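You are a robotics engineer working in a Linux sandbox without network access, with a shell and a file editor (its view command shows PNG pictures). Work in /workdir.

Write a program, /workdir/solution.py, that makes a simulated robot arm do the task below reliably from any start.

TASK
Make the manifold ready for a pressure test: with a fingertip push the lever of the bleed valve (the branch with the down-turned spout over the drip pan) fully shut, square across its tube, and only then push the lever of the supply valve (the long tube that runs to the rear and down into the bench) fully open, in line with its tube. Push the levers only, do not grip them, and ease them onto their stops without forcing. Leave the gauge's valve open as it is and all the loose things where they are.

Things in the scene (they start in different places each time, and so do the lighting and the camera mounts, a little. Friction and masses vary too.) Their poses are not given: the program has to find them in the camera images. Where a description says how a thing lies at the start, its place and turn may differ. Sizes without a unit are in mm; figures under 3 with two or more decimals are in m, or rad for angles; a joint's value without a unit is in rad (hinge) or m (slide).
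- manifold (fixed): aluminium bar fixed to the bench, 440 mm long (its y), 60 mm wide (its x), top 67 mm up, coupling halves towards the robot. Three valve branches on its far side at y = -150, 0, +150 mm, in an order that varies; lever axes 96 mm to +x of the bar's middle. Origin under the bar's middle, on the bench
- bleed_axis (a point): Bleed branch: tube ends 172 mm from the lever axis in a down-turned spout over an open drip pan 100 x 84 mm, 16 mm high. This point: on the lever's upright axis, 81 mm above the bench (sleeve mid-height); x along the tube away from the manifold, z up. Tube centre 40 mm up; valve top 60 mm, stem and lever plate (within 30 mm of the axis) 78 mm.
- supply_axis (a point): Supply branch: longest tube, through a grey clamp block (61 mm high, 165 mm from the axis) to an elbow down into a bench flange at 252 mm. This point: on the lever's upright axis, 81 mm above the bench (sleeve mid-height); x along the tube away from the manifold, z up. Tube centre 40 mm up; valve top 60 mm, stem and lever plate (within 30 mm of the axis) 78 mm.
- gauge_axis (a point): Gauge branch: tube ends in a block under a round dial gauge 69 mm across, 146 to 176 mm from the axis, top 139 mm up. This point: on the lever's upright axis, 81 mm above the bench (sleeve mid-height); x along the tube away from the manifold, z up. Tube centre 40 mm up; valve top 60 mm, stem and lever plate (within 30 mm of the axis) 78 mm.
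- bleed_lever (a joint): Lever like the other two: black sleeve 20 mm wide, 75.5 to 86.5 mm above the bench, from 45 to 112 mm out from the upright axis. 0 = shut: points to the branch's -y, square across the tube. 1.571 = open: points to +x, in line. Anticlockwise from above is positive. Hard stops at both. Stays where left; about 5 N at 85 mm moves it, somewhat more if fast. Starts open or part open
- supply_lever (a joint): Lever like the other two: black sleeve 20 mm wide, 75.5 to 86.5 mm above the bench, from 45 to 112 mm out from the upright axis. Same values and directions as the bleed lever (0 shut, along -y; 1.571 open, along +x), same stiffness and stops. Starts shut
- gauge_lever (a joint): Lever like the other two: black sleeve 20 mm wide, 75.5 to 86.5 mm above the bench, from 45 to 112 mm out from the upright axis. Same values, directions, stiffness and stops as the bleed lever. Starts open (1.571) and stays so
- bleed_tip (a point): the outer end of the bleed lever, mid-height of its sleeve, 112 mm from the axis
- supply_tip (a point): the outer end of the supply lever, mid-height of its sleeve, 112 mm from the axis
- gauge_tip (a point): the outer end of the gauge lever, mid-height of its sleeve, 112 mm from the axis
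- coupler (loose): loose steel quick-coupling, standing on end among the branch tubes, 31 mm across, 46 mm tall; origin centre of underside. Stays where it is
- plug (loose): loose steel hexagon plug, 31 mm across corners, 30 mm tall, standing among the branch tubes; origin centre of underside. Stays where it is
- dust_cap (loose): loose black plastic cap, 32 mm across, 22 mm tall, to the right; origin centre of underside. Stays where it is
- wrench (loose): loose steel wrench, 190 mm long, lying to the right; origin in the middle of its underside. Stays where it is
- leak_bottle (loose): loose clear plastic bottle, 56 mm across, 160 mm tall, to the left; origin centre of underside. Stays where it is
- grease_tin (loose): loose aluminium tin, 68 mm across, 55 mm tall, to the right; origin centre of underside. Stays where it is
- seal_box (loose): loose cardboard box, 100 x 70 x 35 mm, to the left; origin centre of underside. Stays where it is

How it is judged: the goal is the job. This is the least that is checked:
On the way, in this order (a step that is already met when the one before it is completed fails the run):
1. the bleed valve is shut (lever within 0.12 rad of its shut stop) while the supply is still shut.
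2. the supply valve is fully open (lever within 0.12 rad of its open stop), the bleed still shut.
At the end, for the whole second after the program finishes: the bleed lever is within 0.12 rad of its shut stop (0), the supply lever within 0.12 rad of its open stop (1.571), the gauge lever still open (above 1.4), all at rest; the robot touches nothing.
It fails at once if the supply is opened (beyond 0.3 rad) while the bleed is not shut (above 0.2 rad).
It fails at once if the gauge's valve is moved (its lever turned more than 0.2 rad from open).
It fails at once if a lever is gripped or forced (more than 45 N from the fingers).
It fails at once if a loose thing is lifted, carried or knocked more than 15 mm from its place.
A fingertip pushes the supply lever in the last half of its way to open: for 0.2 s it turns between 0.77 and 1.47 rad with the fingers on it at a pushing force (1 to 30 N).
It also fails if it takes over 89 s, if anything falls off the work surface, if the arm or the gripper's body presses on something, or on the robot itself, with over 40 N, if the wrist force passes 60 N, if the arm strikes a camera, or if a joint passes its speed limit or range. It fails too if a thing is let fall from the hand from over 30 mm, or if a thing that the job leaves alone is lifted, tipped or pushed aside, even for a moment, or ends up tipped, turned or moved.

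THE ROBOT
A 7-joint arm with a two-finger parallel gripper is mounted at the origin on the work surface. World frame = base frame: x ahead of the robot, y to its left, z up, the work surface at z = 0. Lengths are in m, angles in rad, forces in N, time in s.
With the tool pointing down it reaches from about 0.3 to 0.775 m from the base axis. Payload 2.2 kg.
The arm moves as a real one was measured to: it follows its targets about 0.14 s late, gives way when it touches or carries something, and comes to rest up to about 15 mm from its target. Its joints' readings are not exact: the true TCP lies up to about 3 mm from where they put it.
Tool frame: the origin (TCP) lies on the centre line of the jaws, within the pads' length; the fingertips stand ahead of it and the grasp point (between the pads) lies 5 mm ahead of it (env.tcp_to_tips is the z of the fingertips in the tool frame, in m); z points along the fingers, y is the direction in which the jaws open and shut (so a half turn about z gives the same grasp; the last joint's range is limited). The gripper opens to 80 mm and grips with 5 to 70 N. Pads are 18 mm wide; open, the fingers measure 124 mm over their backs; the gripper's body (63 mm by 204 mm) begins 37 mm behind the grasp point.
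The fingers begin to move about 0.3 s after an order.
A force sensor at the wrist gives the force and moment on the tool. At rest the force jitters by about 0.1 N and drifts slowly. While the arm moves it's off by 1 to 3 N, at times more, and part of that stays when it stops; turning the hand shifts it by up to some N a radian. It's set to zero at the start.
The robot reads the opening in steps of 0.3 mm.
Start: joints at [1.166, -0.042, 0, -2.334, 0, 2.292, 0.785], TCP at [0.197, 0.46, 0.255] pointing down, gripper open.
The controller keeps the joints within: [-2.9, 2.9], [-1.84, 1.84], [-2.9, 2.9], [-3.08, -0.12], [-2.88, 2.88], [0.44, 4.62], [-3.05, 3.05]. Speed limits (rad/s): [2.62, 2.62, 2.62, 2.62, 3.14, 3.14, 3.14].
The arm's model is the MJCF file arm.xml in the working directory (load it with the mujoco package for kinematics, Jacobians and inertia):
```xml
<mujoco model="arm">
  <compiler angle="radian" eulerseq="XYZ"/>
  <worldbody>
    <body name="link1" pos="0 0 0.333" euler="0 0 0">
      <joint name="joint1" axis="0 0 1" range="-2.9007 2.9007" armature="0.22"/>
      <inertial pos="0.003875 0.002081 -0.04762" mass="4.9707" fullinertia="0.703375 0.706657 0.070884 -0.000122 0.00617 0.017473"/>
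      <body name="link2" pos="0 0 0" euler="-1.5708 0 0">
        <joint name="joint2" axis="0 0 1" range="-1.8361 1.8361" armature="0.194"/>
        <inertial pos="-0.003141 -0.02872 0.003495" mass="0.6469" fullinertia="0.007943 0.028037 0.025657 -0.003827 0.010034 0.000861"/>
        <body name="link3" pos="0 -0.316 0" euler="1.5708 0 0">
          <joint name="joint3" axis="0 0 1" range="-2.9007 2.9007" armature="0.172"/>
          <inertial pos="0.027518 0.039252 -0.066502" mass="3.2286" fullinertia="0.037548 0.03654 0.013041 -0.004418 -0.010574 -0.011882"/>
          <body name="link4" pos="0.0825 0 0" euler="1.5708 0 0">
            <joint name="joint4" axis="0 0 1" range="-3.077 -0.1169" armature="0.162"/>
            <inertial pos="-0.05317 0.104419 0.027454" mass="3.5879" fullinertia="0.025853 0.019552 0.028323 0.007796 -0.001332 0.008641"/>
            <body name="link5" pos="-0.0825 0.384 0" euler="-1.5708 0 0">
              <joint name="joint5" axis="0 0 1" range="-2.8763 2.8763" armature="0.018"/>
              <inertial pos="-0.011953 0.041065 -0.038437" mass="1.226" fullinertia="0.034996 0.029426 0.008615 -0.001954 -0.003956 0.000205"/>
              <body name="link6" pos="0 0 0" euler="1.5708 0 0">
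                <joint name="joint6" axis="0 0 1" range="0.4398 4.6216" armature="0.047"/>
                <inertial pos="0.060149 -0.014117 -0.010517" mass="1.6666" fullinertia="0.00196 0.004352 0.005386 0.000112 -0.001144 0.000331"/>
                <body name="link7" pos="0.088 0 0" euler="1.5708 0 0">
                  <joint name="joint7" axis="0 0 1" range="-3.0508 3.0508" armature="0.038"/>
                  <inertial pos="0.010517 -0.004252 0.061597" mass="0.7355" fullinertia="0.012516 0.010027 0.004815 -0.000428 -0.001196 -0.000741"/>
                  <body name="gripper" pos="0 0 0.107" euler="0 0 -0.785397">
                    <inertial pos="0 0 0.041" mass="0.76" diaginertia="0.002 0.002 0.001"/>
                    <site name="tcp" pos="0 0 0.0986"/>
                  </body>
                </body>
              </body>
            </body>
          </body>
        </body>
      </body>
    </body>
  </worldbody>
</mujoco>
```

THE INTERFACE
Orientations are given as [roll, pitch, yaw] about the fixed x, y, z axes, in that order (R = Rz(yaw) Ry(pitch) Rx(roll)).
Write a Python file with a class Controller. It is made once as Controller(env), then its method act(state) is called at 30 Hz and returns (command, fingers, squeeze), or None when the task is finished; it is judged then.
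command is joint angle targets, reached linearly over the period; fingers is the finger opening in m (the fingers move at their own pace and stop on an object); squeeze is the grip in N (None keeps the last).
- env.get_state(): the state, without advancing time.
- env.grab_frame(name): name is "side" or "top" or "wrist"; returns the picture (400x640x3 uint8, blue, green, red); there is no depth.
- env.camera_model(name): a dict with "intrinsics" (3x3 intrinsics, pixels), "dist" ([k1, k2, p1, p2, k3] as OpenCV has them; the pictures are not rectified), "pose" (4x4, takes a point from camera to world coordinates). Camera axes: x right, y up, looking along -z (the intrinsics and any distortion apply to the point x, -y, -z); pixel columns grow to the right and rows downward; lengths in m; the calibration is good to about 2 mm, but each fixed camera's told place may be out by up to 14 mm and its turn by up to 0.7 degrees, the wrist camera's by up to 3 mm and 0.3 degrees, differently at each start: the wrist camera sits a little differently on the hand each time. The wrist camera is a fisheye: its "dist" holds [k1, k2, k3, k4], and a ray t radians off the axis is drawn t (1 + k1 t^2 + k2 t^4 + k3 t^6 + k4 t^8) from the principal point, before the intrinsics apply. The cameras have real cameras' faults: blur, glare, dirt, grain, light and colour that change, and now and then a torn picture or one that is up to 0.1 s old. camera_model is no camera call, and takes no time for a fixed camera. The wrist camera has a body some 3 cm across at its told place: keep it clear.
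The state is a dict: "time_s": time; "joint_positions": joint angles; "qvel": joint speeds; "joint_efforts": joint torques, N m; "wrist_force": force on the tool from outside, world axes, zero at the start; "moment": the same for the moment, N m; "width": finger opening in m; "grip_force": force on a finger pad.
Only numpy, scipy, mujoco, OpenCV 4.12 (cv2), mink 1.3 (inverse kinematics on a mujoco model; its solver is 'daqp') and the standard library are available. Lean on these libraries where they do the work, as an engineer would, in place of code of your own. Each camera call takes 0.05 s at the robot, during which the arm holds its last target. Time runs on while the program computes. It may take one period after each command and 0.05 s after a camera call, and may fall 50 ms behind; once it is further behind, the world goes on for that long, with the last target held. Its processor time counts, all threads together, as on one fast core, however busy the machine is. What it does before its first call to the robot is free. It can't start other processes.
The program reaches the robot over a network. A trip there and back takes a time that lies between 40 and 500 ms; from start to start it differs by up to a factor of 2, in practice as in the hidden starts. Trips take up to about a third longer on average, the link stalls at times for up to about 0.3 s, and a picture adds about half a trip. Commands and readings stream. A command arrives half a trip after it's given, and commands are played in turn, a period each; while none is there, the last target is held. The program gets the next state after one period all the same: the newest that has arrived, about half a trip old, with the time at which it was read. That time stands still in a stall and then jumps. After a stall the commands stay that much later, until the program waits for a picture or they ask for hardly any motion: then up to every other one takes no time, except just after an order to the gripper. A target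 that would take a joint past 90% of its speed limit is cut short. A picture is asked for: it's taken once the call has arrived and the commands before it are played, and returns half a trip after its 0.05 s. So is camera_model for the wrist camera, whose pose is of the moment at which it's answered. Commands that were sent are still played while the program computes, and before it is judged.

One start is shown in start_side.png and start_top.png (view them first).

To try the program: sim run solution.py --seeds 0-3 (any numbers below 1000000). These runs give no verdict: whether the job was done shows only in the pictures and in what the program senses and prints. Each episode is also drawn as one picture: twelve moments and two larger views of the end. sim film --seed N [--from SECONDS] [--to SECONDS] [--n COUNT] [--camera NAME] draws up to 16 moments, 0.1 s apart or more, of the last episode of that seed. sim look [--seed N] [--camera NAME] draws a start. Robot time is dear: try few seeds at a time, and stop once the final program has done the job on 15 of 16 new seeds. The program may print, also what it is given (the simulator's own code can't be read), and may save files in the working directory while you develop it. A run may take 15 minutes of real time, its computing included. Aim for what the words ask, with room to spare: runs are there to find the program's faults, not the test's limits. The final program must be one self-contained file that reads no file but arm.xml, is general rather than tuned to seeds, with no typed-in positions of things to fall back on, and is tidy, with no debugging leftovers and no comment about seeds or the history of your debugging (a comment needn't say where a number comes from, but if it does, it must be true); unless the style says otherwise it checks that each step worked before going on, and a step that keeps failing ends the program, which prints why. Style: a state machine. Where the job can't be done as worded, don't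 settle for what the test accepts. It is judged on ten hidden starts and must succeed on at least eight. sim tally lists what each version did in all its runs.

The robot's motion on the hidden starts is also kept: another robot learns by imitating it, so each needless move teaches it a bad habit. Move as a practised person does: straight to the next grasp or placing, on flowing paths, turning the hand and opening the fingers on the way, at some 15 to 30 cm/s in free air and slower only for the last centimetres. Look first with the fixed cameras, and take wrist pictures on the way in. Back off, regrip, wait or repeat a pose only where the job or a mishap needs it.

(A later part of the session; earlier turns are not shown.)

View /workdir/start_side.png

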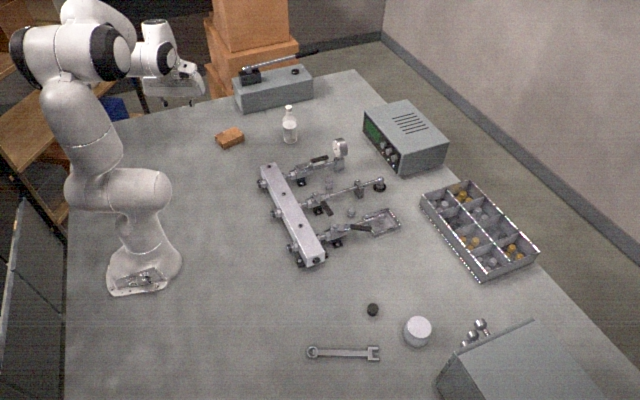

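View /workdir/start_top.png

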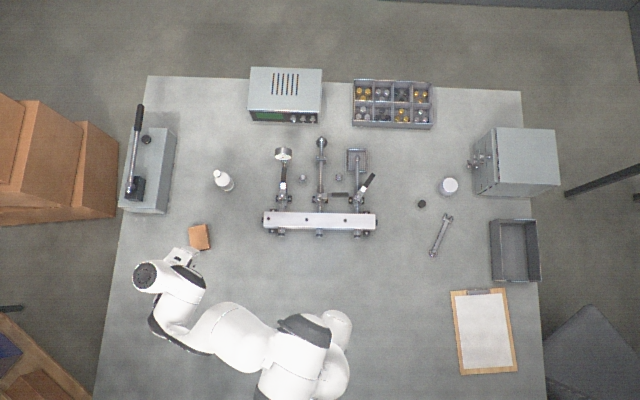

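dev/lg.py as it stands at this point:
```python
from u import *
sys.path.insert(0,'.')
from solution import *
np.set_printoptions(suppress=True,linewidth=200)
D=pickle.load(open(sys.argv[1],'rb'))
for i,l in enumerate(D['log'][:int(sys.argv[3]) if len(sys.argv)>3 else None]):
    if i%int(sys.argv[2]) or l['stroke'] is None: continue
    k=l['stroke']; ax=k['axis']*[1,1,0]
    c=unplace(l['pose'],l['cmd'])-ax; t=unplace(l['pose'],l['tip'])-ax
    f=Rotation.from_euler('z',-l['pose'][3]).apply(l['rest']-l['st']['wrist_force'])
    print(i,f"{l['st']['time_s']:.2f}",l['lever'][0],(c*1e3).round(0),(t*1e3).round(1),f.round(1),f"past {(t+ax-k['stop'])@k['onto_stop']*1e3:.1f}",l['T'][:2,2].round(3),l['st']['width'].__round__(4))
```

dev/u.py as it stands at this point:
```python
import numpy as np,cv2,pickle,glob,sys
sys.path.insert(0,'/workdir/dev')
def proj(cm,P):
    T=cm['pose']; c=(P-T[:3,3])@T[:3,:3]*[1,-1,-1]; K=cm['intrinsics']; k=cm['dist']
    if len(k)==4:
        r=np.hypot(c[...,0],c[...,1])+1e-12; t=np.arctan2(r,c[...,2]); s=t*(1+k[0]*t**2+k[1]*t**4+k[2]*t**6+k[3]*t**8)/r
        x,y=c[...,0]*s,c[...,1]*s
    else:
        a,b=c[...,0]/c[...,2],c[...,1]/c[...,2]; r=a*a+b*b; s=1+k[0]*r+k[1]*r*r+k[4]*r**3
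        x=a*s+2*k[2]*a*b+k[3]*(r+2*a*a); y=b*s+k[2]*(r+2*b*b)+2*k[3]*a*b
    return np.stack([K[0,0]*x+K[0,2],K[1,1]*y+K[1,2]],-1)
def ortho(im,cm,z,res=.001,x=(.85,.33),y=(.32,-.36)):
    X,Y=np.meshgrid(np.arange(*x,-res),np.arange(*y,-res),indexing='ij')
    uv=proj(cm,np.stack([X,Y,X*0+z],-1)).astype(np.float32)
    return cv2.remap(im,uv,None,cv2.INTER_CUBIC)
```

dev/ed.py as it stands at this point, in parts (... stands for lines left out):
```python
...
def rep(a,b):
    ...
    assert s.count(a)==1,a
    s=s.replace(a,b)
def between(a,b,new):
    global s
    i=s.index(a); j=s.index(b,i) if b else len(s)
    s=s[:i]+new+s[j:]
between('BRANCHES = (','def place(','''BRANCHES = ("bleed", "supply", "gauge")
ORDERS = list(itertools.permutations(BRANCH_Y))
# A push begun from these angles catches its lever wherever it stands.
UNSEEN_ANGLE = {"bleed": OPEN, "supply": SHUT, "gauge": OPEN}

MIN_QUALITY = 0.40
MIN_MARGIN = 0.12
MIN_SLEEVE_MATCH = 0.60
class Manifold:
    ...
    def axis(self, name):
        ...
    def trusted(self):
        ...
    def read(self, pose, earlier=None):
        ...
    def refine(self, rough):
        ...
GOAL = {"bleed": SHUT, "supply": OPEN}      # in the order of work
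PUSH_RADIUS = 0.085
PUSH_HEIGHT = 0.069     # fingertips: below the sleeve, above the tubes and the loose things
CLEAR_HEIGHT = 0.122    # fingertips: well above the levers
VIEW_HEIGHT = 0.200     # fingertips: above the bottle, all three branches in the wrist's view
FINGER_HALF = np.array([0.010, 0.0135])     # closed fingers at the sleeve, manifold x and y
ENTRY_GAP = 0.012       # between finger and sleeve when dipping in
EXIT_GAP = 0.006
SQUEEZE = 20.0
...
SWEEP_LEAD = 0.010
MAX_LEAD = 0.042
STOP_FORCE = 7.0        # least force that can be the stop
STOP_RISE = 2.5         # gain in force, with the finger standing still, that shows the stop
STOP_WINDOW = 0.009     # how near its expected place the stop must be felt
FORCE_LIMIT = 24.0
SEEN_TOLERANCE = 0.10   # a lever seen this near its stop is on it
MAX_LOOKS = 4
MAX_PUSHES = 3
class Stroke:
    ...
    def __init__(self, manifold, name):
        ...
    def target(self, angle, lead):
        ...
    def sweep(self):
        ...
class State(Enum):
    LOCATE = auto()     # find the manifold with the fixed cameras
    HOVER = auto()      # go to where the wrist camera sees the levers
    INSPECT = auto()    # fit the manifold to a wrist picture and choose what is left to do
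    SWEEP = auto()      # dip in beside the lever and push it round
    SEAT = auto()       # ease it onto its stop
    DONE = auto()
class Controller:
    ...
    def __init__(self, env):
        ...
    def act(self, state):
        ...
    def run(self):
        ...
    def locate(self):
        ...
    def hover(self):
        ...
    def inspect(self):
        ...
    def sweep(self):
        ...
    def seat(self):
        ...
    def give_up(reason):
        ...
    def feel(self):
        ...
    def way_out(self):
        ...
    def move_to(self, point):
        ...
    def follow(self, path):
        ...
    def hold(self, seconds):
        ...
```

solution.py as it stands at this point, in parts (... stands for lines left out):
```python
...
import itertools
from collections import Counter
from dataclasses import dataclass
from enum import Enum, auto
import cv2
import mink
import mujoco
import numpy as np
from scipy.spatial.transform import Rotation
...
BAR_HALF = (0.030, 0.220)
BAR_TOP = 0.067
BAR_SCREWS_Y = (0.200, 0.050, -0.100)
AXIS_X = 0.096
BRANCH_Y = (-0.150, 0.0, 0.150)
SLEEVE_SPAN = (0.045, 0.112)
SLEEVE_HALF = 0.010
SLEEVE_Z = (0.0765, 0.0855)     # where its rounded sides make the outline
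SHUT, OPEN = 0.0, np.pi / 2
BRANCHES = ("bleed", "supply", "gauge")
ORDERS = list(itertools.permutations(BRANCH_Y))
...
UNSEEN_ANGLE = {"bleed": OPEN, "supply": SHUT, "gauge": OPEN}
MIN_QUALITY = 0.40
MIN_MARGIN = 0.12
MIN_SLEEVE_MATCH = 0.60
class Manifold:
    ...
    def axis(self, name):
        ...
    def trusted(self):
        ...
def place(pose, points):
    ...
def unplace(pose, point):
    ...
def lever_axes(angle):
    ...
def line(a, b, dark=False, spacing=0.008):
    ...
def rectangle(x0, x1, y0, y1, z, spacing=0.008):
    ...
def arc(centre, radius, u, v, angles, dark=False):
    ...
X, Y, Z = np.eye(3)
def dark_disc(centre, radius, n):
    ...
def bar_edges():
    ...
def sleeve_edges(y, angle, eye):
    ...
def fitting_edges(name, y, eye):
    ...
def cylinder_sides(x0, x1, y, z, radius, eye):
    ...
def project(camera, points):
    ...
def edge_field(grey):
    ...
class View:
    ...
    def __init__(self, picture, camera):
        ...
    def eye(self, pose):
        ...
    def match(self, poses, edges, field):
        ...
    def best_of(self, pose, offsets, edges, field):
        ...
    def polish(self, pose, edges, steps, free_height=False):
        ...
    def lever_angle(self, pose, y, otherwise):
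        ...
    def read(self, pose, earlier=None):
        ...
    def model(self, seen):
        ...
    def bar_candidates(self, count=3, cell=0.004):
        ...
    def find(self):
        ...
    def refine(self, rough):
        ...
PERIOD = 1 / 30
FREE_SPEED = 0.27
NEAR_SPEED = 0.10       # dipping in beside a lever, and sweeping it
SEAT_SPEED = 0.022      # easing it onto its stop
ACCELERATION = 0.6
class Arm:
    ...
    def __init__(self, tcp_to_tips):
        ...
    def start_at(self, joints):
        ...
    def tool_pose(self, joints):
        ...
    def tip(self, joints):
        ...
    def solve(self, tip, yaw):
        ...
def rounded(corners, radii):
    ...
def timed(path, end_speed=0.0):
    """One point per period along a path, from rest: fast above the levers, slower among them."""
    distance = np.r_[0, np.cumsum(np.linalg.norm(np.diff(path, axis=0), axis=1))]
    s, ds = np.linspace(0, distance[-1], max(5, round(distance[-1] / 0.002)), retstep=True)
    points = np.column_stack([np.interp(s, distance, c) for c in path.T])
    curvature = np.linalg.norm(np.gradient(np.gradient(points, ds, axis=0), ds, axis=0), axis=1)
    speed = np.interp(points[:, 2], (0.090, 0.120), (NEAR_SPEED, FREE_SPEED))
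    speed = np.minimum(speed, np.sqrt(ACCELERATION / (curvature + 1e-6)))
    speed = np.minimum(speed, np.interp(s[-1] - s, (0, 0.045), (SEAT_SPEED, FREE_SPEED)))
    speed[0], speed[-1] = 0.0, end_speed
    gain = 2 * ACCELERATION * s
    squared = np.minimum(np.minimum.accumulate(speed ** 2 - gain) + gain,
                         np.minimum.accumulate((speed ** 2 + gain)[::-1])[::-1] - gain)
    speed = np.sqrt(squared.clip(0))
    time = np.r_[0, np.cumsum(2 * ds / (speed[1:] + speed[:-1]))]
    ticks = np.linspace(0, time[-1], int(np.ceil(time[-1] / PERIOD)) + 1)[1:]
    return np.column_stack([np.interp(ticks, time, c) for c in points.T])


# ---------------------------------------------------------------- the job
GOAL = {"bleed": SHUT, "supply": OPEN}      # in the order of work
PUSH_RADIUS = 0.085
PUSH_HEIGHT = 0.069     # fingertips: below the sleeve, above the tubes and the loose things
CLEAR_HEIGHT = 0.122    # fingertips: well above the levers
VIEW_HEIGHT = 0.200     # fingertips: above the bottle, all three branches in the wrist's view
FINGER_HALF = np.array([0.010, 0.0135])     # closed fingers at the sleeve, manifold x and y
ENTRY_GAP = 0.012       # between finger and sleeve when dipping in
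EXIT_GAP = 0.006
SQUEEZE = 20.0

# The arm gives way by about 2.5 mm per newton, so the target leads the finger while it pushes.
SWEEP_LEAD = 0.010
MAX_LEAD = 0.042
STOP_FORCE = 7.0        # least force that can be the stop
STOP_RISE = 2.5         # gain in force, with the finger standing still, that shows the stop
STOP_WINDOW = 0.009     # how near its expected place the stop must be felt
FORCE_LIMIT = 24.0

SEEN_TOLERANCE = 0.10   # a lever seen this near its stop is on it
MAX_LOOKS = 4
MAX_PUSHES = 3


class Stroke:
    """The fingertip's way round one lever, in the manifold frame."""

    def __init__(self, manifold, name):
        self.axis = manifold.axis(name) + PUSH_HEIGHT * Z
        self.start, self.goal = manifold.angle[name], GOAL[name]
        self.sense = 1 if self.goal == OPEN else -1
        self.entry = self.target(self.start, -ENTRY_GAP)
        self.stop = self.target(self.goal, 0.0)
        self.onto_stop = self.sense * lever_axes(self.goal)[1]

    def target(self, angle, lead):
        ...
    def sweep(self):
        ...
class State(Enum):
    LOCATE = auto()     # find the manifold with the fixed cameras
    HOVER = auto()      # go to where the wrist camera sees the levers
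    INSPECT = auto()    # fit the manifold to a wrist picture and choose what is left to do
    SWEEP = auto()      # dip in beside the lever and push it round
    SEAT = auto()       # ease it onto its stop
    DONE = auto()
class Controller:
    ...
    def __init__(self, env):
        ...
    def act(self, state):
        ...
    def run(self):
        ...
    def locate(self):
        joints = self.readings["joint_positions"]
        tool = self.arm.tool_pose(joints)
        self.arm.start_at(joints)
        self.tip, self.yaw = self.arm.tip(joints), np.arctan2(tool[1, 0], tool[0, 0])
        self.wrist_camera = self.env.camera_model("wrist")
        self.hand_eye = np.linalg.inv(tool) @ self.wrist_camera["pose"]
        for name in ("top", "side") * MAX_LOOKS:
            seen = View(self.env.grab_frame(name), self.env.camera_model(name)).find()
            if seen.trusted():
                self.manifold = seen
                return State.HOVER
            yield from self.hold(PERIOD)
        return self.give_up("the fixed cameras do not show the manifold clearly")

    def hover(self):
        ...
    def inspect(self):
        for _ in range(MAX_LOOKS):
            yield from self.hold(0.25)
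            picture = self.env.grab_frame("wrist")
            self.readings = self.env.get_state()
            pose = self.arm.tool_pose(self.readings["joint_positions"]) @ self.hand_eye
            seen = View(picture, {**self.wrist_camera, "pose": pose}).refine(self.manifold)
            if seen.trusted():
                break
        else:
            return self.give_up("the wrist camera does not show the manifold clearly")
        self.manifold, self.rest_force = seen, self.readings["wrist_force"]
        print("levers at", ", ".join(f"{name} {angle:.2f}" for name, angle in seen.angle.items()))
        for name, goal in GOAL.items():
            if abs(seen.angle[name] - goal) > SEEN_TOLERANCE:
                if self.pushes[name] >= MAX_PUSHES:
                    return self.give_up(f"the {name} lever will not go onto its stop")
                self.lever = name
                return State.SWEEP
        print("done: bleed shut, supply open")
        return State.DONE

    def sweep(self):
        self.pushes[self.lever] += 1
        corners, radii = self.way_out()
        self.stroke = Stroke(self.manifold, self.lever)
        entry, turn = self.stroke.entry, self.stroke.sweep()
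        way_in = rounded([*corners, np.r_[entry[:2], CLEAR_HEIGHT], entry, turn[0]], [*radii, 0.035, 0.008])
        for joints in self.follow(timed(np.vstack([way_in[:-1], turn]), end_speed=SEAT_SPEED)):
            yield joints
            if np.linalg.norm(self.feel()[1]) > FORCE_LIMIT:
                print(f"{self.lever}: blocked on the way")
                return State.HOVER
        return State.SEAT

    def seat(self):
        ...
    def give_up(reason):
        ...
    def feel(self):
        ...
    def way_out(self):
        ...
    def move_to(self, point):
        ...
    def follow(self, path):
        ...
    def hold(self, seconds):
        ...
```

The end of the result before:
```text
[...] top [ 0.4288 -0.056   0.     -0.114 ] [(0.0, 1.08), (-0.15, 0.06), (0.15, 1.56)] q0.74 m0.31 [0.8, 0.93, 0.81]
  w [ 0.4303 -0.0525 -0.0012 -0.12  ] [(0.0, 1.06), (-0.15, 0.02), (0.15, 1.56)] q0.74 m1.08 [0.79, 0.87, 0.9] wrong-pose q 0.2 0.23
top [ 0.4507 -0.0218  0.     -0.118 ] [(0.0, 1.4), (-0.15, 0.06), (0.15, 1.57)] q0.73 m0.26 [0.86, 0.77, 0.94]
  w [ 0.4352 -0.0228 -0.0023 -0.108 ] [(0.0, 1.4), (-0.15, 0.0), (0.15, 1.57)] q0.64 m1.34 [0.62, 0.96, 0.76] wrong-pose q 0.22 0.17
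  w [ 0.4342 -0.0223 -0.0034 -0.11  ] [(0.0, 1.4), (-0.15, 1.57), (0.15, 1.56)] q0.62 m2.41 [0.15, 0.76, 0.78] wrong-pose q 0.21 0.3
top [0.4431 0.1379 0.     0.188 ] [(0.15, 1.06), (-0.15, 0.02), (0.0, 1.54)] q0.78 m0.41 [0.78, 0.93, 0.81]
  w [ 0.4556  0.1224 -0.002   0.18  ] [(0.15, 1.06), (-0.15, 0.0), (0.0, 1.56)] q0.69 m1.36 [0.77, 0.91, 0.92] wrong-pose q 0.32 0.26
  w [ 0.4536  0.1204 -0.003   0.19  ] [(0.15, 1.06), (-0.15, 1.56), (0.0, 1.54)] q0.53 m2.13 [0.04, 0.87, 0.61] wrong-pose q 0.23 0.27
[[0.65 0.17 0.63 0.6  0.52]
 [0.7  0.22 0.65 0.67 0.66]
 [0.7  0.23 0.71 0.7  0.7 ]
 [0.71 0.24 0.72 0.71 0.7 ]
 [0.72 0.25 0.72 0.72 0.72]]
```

```bash
cd /workdir; cat > dev/ed2.py <<'E'
exec(open('dev/ed.py').read().split("between('BRANCHES")[0])
rep('''                self.manifold = seen
                return State.HOVER
''','''                seen.angle = dict(UNSEEN_ANGLE)     # too coarse from here to dip in by
                self.manifold = seen
                return State.HOVER
''')
rep('''    def __init__(self, manifold, name):
''','''    def __init__(self, manifold, name, start):
''')
rep("manifold.angle[name], GOAL[name]","start, GOAL[name]")
rep('''        self.pushes[self.lever] += 1
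        corners, radii = self.way_out()
        self.stroke = Stroke(self.manifold, self.lever)
''','''        """The supply starts shut, and a push that is repeated covers the lever's whole travel."""
        self.pushes[self.lever] += 1
        as_seen = self.lever == "bleed" and self.pushes["bleed"] == 1
        start = (self.manifold.angle if as_seen else UNSEEN_ANGLE)[self.lever]
        corners, radii = self.way_out()
        self.stroke = Stroke(self.manifold, self.lever, start)
''')
rep("self.hold(0.25)","self.hold(0.2)")
open('solution.py','w').write(s)
E
python dev/ed2.py; mkdir -p old; mv data/r_* old/; cat solution.py dev/tail.py > dev/logged.py; sim run dev/logged.py --seeds 3-6
```

```text
seed 3: ran (16.82 s, 0.37 s of it while the program computed)
  peaks (forces smoothed over 0.04 s; joint_speed as a share of its limit): {'wrist_N': 16.18, 'joint_speed': 0.28}
  printed:
    find [ 0.4267 -0.0576  0.      0.066 ] {'bleed': -0.15, 'supply': 0.0, 'gauge': 0.15} 0.79 [0.27]
    refine [ 0.4267 -0.0431 -0.001   0.072 ] 0.65 [1.34]
    levers at bleed 1.32, supply 0.00, gauge 1.54
    bleed: stop felt with 8.9 N, +4.7 mm from where expected
    supply: stop felt with 8.8 N, -6.4 mm from where expected
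    refine [ 0.4232 -0.0451 -0.0018  0.074 ] 0.76 [2.37]
    levers at bleed 0.00, supply 1.56, gauge 1.56
    done: bleed shut, supply open
    /workdir/data/r_1799221181150313853.pkl
seed 4: ran (17.06 s, 0.34 s of it while the program computed)
  peaks (forces smoothed over 0.04 s; joint_speed as a share of its limit): {'wrist_N': 16.85, 'joint_speed': 0.31}
  printed:
    find [ 0.4484  0.0614  0.     -0.238 ] {'bleed': 0.15, 'supply': -0.15, 'gauge': 0.0} 0.81 [0.53]
    refine [ 0.4579  0.0569 -0.0023 -0.228 ] 0.76 [1.34]
    levers at bleed 1.52, supply 0.00, gauge 1.56
    bleed: stop felt with 11.4 N, +1.9 mm from where expected
    supply: stop felt with 9.1 N, -4.2 mm from where expected
    refine [ 0.4559  0.0564 -0.0034 -0.228 ] 0.63 [1.94]
    levers at bleed 0.00, supply 1.56, gauge 1.54
    done: bleed shut, supply open
    /workdir/data/r_1799221183053405990.pkl
seed 5: ran (16.61 s, 0.41 s of it while the program computed)
  peaks (forces smoothed over 0.04 s; joint_speed as a share of its limit): {'wrist_N': 15.57, 'joint_speed': 0.27}
  printed:
    find [ 0.4411  0.1031  0.     -0.034 ] {'bleed': 0.0, 'supply': 0.15, 'gauge': -0.15} 0.8 [0.47]
    refine [ 0.4466  0.1071 -0.0018 -0.038 ] 0.66 [1.49]
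    levers at bleed 1.26, supply 0.00, gauge 1.54
    bleed: stop felt with 8.6 N, +3.9 mm from where expected
    supply: stop felt with 9.8 N, -1.7 mm from where expected
    refine [ 0.4426  0.1081 -0.0024 -0.032 ] 0.6 [2.38]
    levers at bleed 0.00, supply 1.56, gauge 1.50
    done: bleed shut, supply open
    /workdir/data/r_1799221182688443631.pkl
seed 6: ran (16.06 s, 0.41 s of it while the program computed)
  peaks (forces smoothed over 0.04 s; joint_speed as a share of its limit): {'wrist_N': 15.19, 'joint_speed': 0.27}
  printed:
    find [ 0.4288 -0.056   0.     -0.114 ] {'bleed': 0.0, 'supply': -0.15, 'gauge': 0.15} 0.74 [0.3]
    refine [ 0.4318 -0.052  -0.0012 -0.116 ] 0.69 [0.9]
    levers at bleed 1.06, supply 0.00, gauge 1.57
    bleed: stop felt with 8.4 N, +2.8 mm from where expected
    supply: stop felt with 8.8 N, -3.0 mm from where expected
    refine [ 0.4303 -0.0515 -0.0019 -0.12  ] 0.57 [1.68]
    levers at bleed 0.00, supply 1.56, gauge 1.57
    done: bleed shut, supply open
    /workdir/data/r_1799221180255396081.pkl
seed 3 drawn, picture: /workdir/pics/film_11_3.png
seed 4 drawn, picture: /workdir/pics/film_11_4.png
seed 5 drawn, picture: /workdir/pics/film_11_5.png
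seed 6 drawn, picture: /workdir/pics/film_11_6.png
4 run
```

```bash
cd /workdir; python dev/lg.py data/r_1799221181150313853.pkl 3; sim film --seed 4 --from 5 --to 14.5 --n 16 --camera wrist
```

View /workdir/pics/film_11_4.png

```text
105 4.89 b [ 15.  29. 199.] [  9.3  32.3 199.9] [-0.4 -0.2 -0.2] past 10.7 [ 0.002 -0.015] 0.0006
108 5.00 b [ 22.  28. 193.] [  9.3  32.3 199.9] [ 0.1 -0.1 -0. ] past 10.7 [ 0.002 -0.015] 0.0006
111 5.08 b [ 32.  26. 182.] [  9.3  32.3 199.9] [-0.2  0.1 -0.2] past 10.7 [ 0.002 -0.015] 0.0006
114 5.17 b [ 47.  23. 167.] [  9.3  32.3 199.9] [ 0.1  0.  -0.3] past 10.7 [ 0.002 -0.015] 0.0006
117 5.33 b [ 65.  19. 149.] [  9.7  32.6 199.7] [-0.4 -0.1 -0.5] past 10.3 [ 0.003 -0.014] 0.0006
120 5.43 b [ 79.  16. 131.] [ 11.4  33.1 198.5] [-0.   0.  -1.1] past 8.6 [ 0.003 -0.01 ] 0.0006
123 5.53 b [ 88.  14. 112.] [ 15.5  33.4 195.2] [ 0.2 -0.1 -0.4] past 4.5 [ 0.003 -0.005] 0.0006
126 5.60 b [91. 13. 96.] [ 21.3  32.9 190.3] [ 0.4  0.1 -0.9] past -1.3 [ 0.003 -0.002] 0.0006
129 5.70 b [91. 13. 85.] [ 33.3  31.  179.9] [ 1.  -1.4 -2.1] past -13.3 [ 0.004 -0.002] 0.0006
132 5.81 b [91. 13. 76.] [ 50.   27.5 163.2] [-0.1  0.  -0.9] past -30.0 [ 0.003 -0.005] 0.0006
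135 5.93 b [90. 10. 70.] [ 67.9  23.2 137.9] [-1.3 -1.1 -1.5] past -47.9 [-0.002 -0.011] 0.0006
138 6.02 b [88.  2. 69.] [ 76.1  20.7 119. ] [-0.7  0.9  0.8] past -56.1 [-0.007 -0.015] 0.0006
141 6.12 b [87. -8. 69.] [81.2 18.4 98.1] [-1.4  1.5  0.3] past -61.2 [-0.013 -0.018] 0.0006
144 6.22 b [ 85. -18.  69.] [83.1 16.9 81.4] [0.7 0.2 1. ] past -63.1 [-0.017 -0.02 ] 0.0006
147 6.33 b [ 82. -28.  69.] [83.6 15.8 71.8] [ 0.1 -0.4  0.6] past -63.6 [-0.018 -0.02 ] 0.0006
150 6.43 b [ 78. -37.  69.] [83.2 12.5 67.2] [-0.7 -0.2  0.7] past -63.2 [-0.019 -0.02 ] 0.0006
153 6.53 b [ 73. -45.  69.] [82.3  5.2 67. ] [ 0.5 -0.6 -0.2] past -62.3 [-0.017 -0.021] 0.0006
156 6.61 b [ 67. -54.  69.] [81.8  1.  67.2] [-1.5 -5.7 -0.1] past -61.8 [-0.014 -0.016] 0.0006
159 6.71 b [ 60. -61.  69.] [81.1 -3.3 67.3] [-1.  -6.8  1.3] past -61.1 [-0.012 -0.011] 0.0006
162 6.83 b [ 53. -67.  69.] [ 79.4 -10.4  67.4] [-1.7 -6.4  1.7] past -59.4 [-0.009 -0.008] 0.0006
165 6.89 b [ 45. -73.  69.] [ 77.7 -15.5  67.3] [-2.3 -6.4  1.8] past -57.7 [-0.009 -0.008] 0.0006
168 7.00 b [ 36. -78.  69.] [ 73.9 -24.4  67.3] [-1.1 -7.4 -0.6] past -53.9 [-0.009 -0.006] 0.0006
171 7.10 b [ 26. -81.  69.] [ 69.7 -32.4  67. ] [-0.7 -8.5 -2.1] past -49.7 [-0.011 -0.003] 0.0006
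174 7.20 b [ 18. -84.  69.] [ 66.2 -40.4  67. ] [-1.2 -7.4 -1.2] past -46.2 [-0.011 -0.001] 0.0006
177 7.30 b [ 13. -85.  69.] [ 62.3 -48.1  66.7] [-2.  -7.3 -1.4] past -42.3 [-0.01  0.  ] 0.0006
180 7.39 b [ 10. -85.  69.] [ 57.9 -55.   66.1] [-2.2 -6.8 -1.9] past -37.9 [-0.012  0.001] 0.0006
183 7.49 b [  8. -85.  69.] [ 52.2 -62.1  65.3] [-3.8 -6.2 -3.1] past -32.2 [-0.011 -0.001] 0.0006
186 7.62 b [  6. -85.  69.] [ 43.6 -69.1  64.6] [-3.6 -5.8 -1.8] past -23.6 [-0.01  -0.004] 0.0006
189 7.63 b [  3. -85.  69.] [ 42.5 -69.8  64.5] [-4.2 -6.  -1.9] past -22.5 [-0.01  -0.004] 0.0006
192 7.73 b [  1. -85.  69.] [ 35.8 -73.1  64.3] [-4.1 -4.5 -2. ] past -15.8 [-0.009 -0.005] 0.0006
195 7.89 b [ -1. -85.  69.] [ 28.  -75.4  64.3] [-3.8 -3.8 -1.9] past -8.0 [-0.008 -0.007] 0.0006
198 7.99 b [ -3. -85.  69.] [ 25.  -76.2  64.3] [-3.7 -4.  -1.2] past -5.0 [-0.008 -0.008] 0.0006
201 8.12 b [ -5. -85.  69.] [ 22.2 -76.7  64.3] [-4.5 -2.8 -1.4] past -2.2 [-0.007 -0.009] 0.0006
204 8.22 b [ -8. -85.  69.] [ 20.1 -77.2  64.3] [-4.4 -3.5 -0.8] past -0.1 [-0.007 -0.01 ] 0.0006
207 8.32 b [-10. -85.  69.] [ 18.1 -77.5  64.3] [-4.7 -3.2 -1.1] past 1.9 [-0.007 -0.01 ] 0.0006
210 8.38 b [-12. -85.  69.] [ 17.  -77.6  64.3] [-4.6 -2.9 -1.7] past 3.0 [-0.006 -0.01 ] 0.0006
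213 8.45 b [-14. -85.  69.] [ 15.7 -77.8  64.3] [-5.8 -2.9 -0. ] past 4.3 [-0.006 -0.01 ] 0.0006
216 8.63 s [ -13. -235.   69.] [  15.2 -228.1   64.4] [-9.3 -4.7  1.5] past -204.6 [ 0.001 -0.011] 0.0006
219 8.70 s [  -7. -233.   69.] [  15.2 -228.1   64.4] [-9.9 -4.5  1. ] past -204.6 [ 0.002 -0.012] 0.0006
222 8.81 s [   3. -231.   69.] [  15.2 -228.1   64.4] [-11.4  -4.1   1.4] past -204.6 [ 0.006 -0.013] 0.0006
225 8.91 s [  12. -229.   69.] [  15.3 -228.1   64.5] [-12.4  -4.3   1.9] past -204.6 [ 0.009 -0.014] 0.0006
228 9.01 s [  19. -227.   72.] [  15.3 -228.2   64.5] [-13.3  -3.9   2.3] past -204.7 [ 0.013 -0.015] 0.0006
231 9.10 s [  21. -227.   80.] [  15.3 -228.1   64.5] [-12.2  -3.4   1.6] past -204.6 [ 0.013 -0.015] 0.0006
234 9.22 s [  21. -227.   90.] [  15.5 -228.    64.6] [-8.8 -1.1  1.6] past -204.5 [ 0.013 -0.015] 0.0006
237 9.33 s [  20. -225.  102.] [  15.7 -227.9   64.7] [-4.2  0.9  2. ] past -204.4 [ 0.013 -0.015] 0.0006
240 9.43 s [  18. -219.  113.] [  16.  -227.3   65.1] [ 0.1  0.4 -0.2] past -203.8 [ 0.011 -0.012] 0.0006
243 9.53 s [  14. -208.  120.] [  17.3 -226.3   66.6] [-0.   0.6 -0.4] past -202.8 [ 0.006 -0.005] 0.0006
246 9.60 s [   8. -193.  122.] [  19.3 -226.2   69.1] [-0.2  0.3 -0.2] past -202.7 [ 0.005 -0.002] 0.0006
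249 9.70 s [   1. -172.  122.] [  21.6 -227.1   75.2] [-0.1  0.8  0.2] past -203.6 [ 0.005 -0.   ] 0.0006
252 9.82 s [  -9. -147.  122.] [  23.1 -227.    87.7] [-0.1  1.   0.2] past -203.5 [0.005 0.001] 0.0006
255 9.90 s [ -17. -124.  122.] [  24.7 -225.3   97.2] [-0.5  1.5 -1.1] past -201.8 [0.007 0.002] 0.0006
258 9.97 s [ -24. -107.  121.] [  25.7 -221.8  105.1] [-0.8  2.3  0.3] past -198.3 [0.009 0.002] 0.0006
261 10.07 s [-28. -96. 115.] [  24.4 -210.6  113.5] [-1.9  0.1 -0.7] past -187.1 [0.01  0.002] 0.0006
264 10.20 s [-31. -88. 106.] [  17.5 -188.1  115.7] [-0.   0.8 -1.1] past -164.6 [0.001 0.005] 0.0006
267 10.28 s [-32. -85.  93.] [  11.5 -169.   114.8] [-0.6  2.9 -1.1] past -145.5 [-0.003  0.004] 0.0006
270 10.38 s [-32. -85.  83.] [   3.4 -143.7  113.3] [-0.2 -1.3 -0. ] past -120.2 [-0.007  0.   ] 0.0006
273 10.49 s [-32. -85.  74.] [  -5.3 -118.4  112. ] [ 1.8 -0.7 -1.3] past -94.9 [-0.009 -0.001] 0.0006
276 10.62 s [-27. -85.  69.] [-14.5 -97.6 108.8] [0.1 0.3 0.4] past -74.1 [-0.008  0.002] 0.0006
279 10.69 s [-18. -85.  69.] [-19.6 -91.3 104.5] [ 0.  -0.5 -1. ] past -67.8 [-0.008  0.   ] 0.0006
282 10.79 s [ -8. -86.  69.] [-25.8 -86.6  97. ] [ 0.8 -0.6  0.3] past -63.1 [-0.009 -0.004] 0.0006
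285 10.92 s [  2. -86.  69.] [-30.5 -82.7  87.8] [ 0.4  0.7 -0.5] past -59.2 [-0.008 -0.005] 0.0006
288 11.00 s [ 12. -85.  69.] [-31.5 -81.8  81.5] [-1.7  0.7 -0.1] past -58.3 [-0.008 -0.006] 0.0006
291 11.08 s [ 22. -83.  69.] [-32.  -81.6  75.6] [-0.1 -0.5  1.2] past -58.1 [-0.009 -0.007] 0.0006
294 11.18 s [ 31. -80.  69.] [-29.6 -81.8  71.5] [-0.1 -1.   0.6] past -58.3 [-0.011 -0.008] 0.0006
297 11.28 s [ 40. -76.  69.] [-21.5 -82.9  71.2] [0.4 0.5 0.6] past -59.4 [-0.004 -0.011] 0.0006
300 11.33 s [ 49. -71.  69.] [-18.1 -83.3  71.1] [ 7.  -0.3 -5.2] past -59.8 [-0.005 -0.01 ] 0.0006
303 11.53 s [ 57. -65.  69.] [ -8.  -83.3  71.2] [ 8.6  0.4 -2.2] past -59.8 [-0.018 -0.001] 0.0006
306 11.60 s [ 64. -58.  69.] [ -3.1 -82.9  71.2] [ 8.2  1.5 -1.9] past -59.4 [-0.019 -0.   ] 0.0006
309 11.68 s [ 70. -50.  69.] [  3.8 -81.6  71.2] [ 8.4  1.5 -2.1] past -58.1 [-0.02   0.001] 0.0006
312 11.74 s [ 75. -42.  69.] [  8.9 -80.2  71.1] [ 8.1  0.7 -1.7] past -56.7 [-0.02   0.001] 0.0006
315 11.88 s [ 80. -33.  69.] [ 20.6 -75.1  71. ] [ 8.6  1.3 -3.2] past -51.6 [-0.021  0.003] 0.0006
318 12.03 s [ 83. -24.  69.] [ 32.1 -67.   70.9] [10.3  1.8 -3.4] past -43.5 [-0.023  0.009] 0.0006
321 12.12 s [ 84. -18.  69.] [ 38.6 -61.2  70.7] [10.   1.9 -3.7] past -37.7 [-0.024  0.013] 0.0006
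324 12.23 s [ 85. -14.  69.] [ 46.1 -56.   70.3] [ 8.7  4.7 -2.9] past -32.5 [-0.021  0.014] 0.0006
327 12.33 s [ 85. -12.  69.] [ 53.2 -51.1  70. ] [ 7.5  5.3 -2.8] past -27.6 [-0.017  0.012] 0.0006
330 12.43 s [ 85. -10.  69.] [ 59.5 -44.6  69.6] [ 7.2  5.1 -1.7] past -21.1 [-0.014  0.01 ] 0.0006
333 12.53 s [85. -8. 69.] [ 64.6 -37.3  69.4] [ 6.2  6.1 -2.7] past -13.8 [-0.012  0.008] 0.0006
336 12.58 s [85. -5. 69.] [ 66.6 -34.   69.3] [ 5.6  5.3 -1.3] past -10.5 [-0.01   0.007] 0.0006
339 12.68 s [85. -3. 69.] [ 68.8 -29.9  69.1] [ 8.6  9.4 -6.7] past -6.4 [-0.01   0.004] 0.0006
342 12.82 s [85. -1. 69.] [ 69.  -30.   69.1] [ 7.6  7.9 -3.2] past -6.5 [-0.01   0.003] 0.0006
345 12.92 s [85. -0. 69.] [ 69.  -29.9  69.1] [ 7.7  8.8 -3.5] past -6.4 [-0.011  0.002] 0.0006
348 12.99 s [82. -4. 69.] [ 69.  -29.9  69.1] [ 8.4  9.6 -3.5] past -6.4 [-0.011  0.002] 0.0006
351 13.12 s [ 78. -13.  69.] [ 69.  -29.8  69.1] [ 9.2 10.8 -4. ] past -6.3 [-0.011  0.   ] 0.0006
354 13.21 s [ 73. -22.  69.] [ 68.9 -29.8  69.1] [ 9.2 11.5 -4.6] past -6.3 [-0.011 -0.   ] 0.0006
357 13.28 s [ 69. -30.  70.] [ 68.9 -29.8  69.1] [ 9.4 12.9 -4.7] past -6.3 [-0.012 -0.001] 0.0006
360 13.42 s [ 67. -35.  74.] [ 68.9 -29.8  69.2] [ 9.2 11.8 -3.5] past -6.3 [-0.012 -0.002] 0.0006
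363 13.53 s [ 66. -35.  83.] [ 68.9 -30.   69.2] [ 7.7  8.7 -2.8] past -6.5 [-0.012 -0.002] 0.0006
366 13.63 s [ 66. -35.  94.] [ 68.8 -30.2  69.2] [ 5.1  4.7 -2.5] past -6.7 [-0.012 -0.003] 0.0006
369 13.72 s [ 64. -34. 109.] [ 68.7 -30.5  69.2] [ 2.4  2.5 -1.2] past -7.0 [-0.012 -0.003] 0.0006
372 13.81 s [ 59. -30. 129.] [ 68.8 -30.7  69.3] [ 0.3  0.5 -0.3] past -7.2 [-0.011 -0.003] 0.0006
375 13.88 s [ 48. -23. 149.] [ 69.  -31.3  69.4] [-0.3  0.  -0.2] past -7.8 [-0.01  -0.004] 0.0006
378 14.01 s [ 36. -15. 168.] [ 69.2 -34.4  71.3] [0.3 0.1 0.1] past -10.9 [-0.008 -0.006] 0.0006
381 14.12 s [ 27.  -8. 181.] [ 70.5 -37.2  77.9] [0.9 0.  0.8] past -13.7 [-0.002 -0.007] 0.0006
384 14.22 s [ 21.  -4. 191.] [ 71.5 -37.7  89.5] [-0.2  0.6  1. ] past -14.2 [ 0.    -0.005] 0.0006
387 14.31 s [ 18.  -2. 196.] [ 71.9 -36.5 105.5] [-1.8  0.1  0.8] past -13.0 [ 0.001 -0.005] 0.0006
390 14.38 s [ 16.  -1. 199.] [ 70.1 -33.7 121.4] [-1.1  0.2 -1. ] past -10.2 [ 0.002 -0.007] 0.0006
393 14.48 s [ 15.   0. 200.] [ 63.5 -27.1 143.8] [-1.3  0.1  0.6] past -3.6 [ 0.003 -0.011] 0.0006
picture: /workdir/pics/part_0_4.png
```

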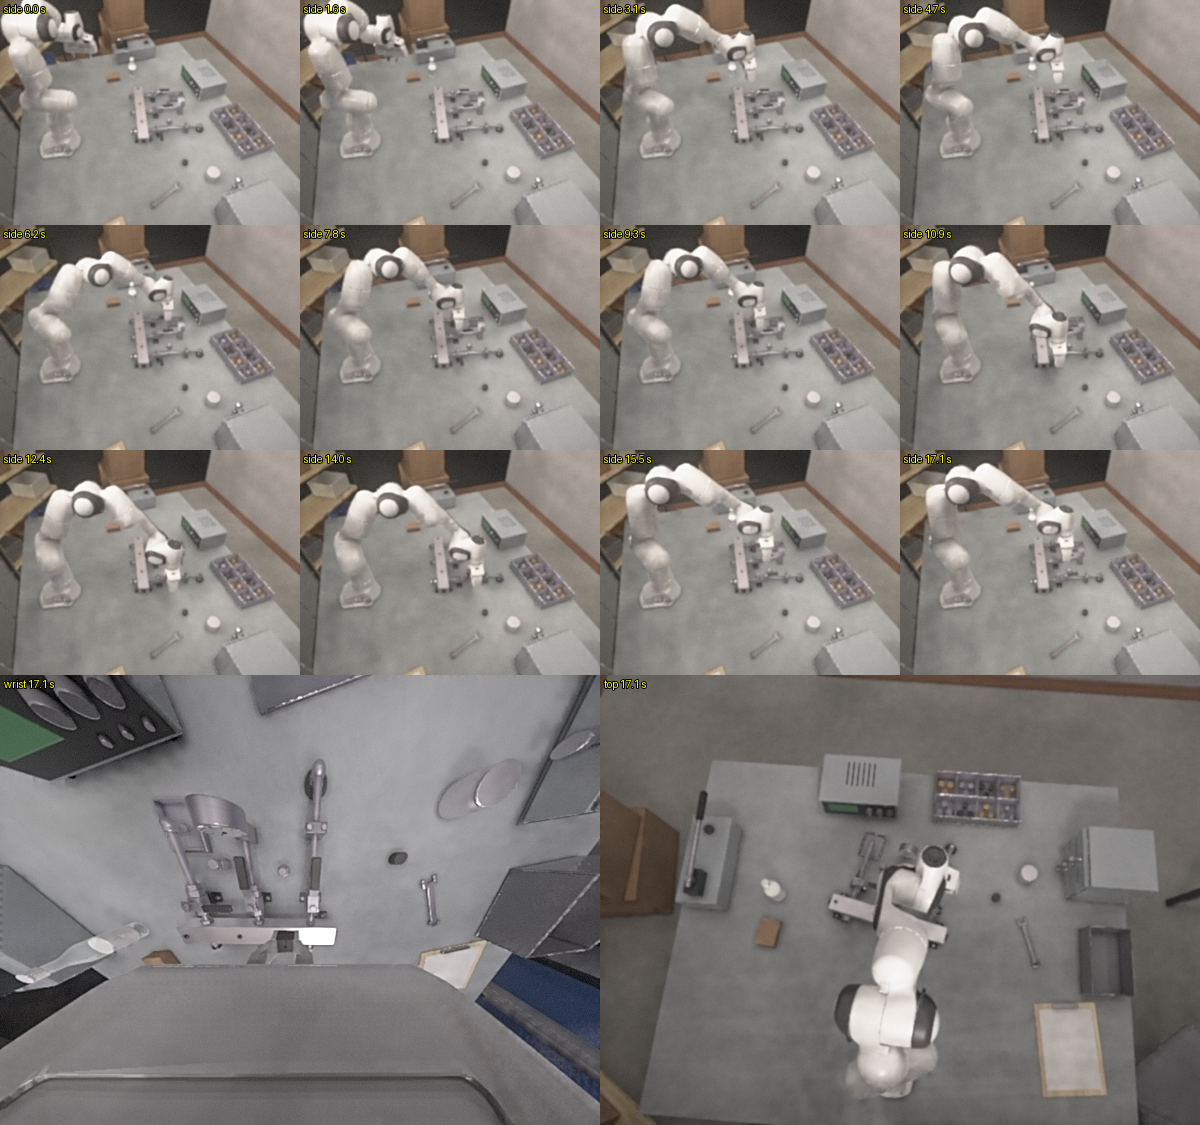

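```bash
cd /workdir; cat > dev/cl.py <<'E'
from u import *
sys.path.insert(0,'.')
from solution import *
for f in sorted(glob.glob('data/r_*')):
    D=pickle.load(open(f,'rb')); m=D['pics'][1][2]; by=m['branch_y']; pose=m['pose']
    a=np.linspace(0,2*np.pi,40); G=np.vstack([np.c_[a*0+AXIS_X+x,by['gauge']+.0345*np.cos(a),.1045+.0345*np.sin(a)] for x in (.146,.161,.176)]); G=place(pose,G)
    L=np.array([[AXIS_X+r,by['gauge']+w,.0865] for r in np.arange(.045,.113,.005) for w in(-.01,0,.01)]+[[AXIS_X+.03*np.cos(t),y+.03*np.sin(t),.078] for t in a for y in BRANCH_Y]); L=place(pose,L)
    def box(P,T,c,h): return np.linalg.norm(np.maximum(np.abs((P-T[:3,3])@T[:3,:3]-c)-h,0),axis=1).min()
    r=np.array([[box(G,l['T'],(0,0,-.082),(.0315,.102,.05)),box(G,l['T'],(.083,.014,-.079),(.017,)*3),box(L,l['T'],(0,0,-.005),(.01,.016,.0186)),box(L,l['T'],(0,0,-.082),(.0315,.102,.05)),l['tip'][2]] for l in D['log']]).min(0)
    print(by,'body-gauge, cam-gauge, finger-other, body-levers, min tip z',(r*1e3).round())
E
python dev/cl.py
sed -i 's/np.array(\[0.010, 0.0135\])     #/np.array([0.008, 0.015])      #/; s/^STOP_WINDOW = 0.009/STOP_WINDOW = 0.011/; s/(0, 0.045), (SEAT/(0, 0.060), (SEAT/; s/^ENTRY_GAP = 0.012/ENTRY_GAP = 0.013/' solution.py; grep -n "FINGER_HALF =\|STOP_WINDOW =\|0.060), (SEAT\|ENTRY_GAP =" solution.py
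```

View /workdir/pics/part_0_4.png

```text
{'bleed': 0.0, 'supply': -0.15, 'gauge': 0.15} body-gauge, cam-gauge, finger-other, body-levers, min tip z [ 39. 128.  23.  30.  63.]
{'bleed': -0.15, 'supply': 0.0, 'gauge': 0.15} body-gauge, cam-gauge, finger-other, body-levers, min tip z [ 63. 146.  21.  30.  63.]
{'bleed': 0.0, 'supply': 0.15, 'gauge': -0.15} body-gauge, cam-gauge, finger-other, body-levers, min tip z [30. 30. 16. 25. 63.]
{'bleed': 0.15, 'supply': -0.15, 'gauge': 0.0} body-gauge, cam-gauge, finger-other, body-levers, min tip z [34. 31. 23. 24. 63.]
338:    speed = np.minimum(speed, np.interp(s[-1] - s, (0, 0.060), (SEAT_SPEED, FREE_SPEED)))
355:FINGER_HALF = np.array([0.008, 0.015])      # closed fingers at the sleeve, manifold x and y
356:ENTRY_GAP = 0.013       # between finger and sleeve when dipping in
365:STOP_WINDOW = 0.011     # how near its expected place the stop must be felt
```

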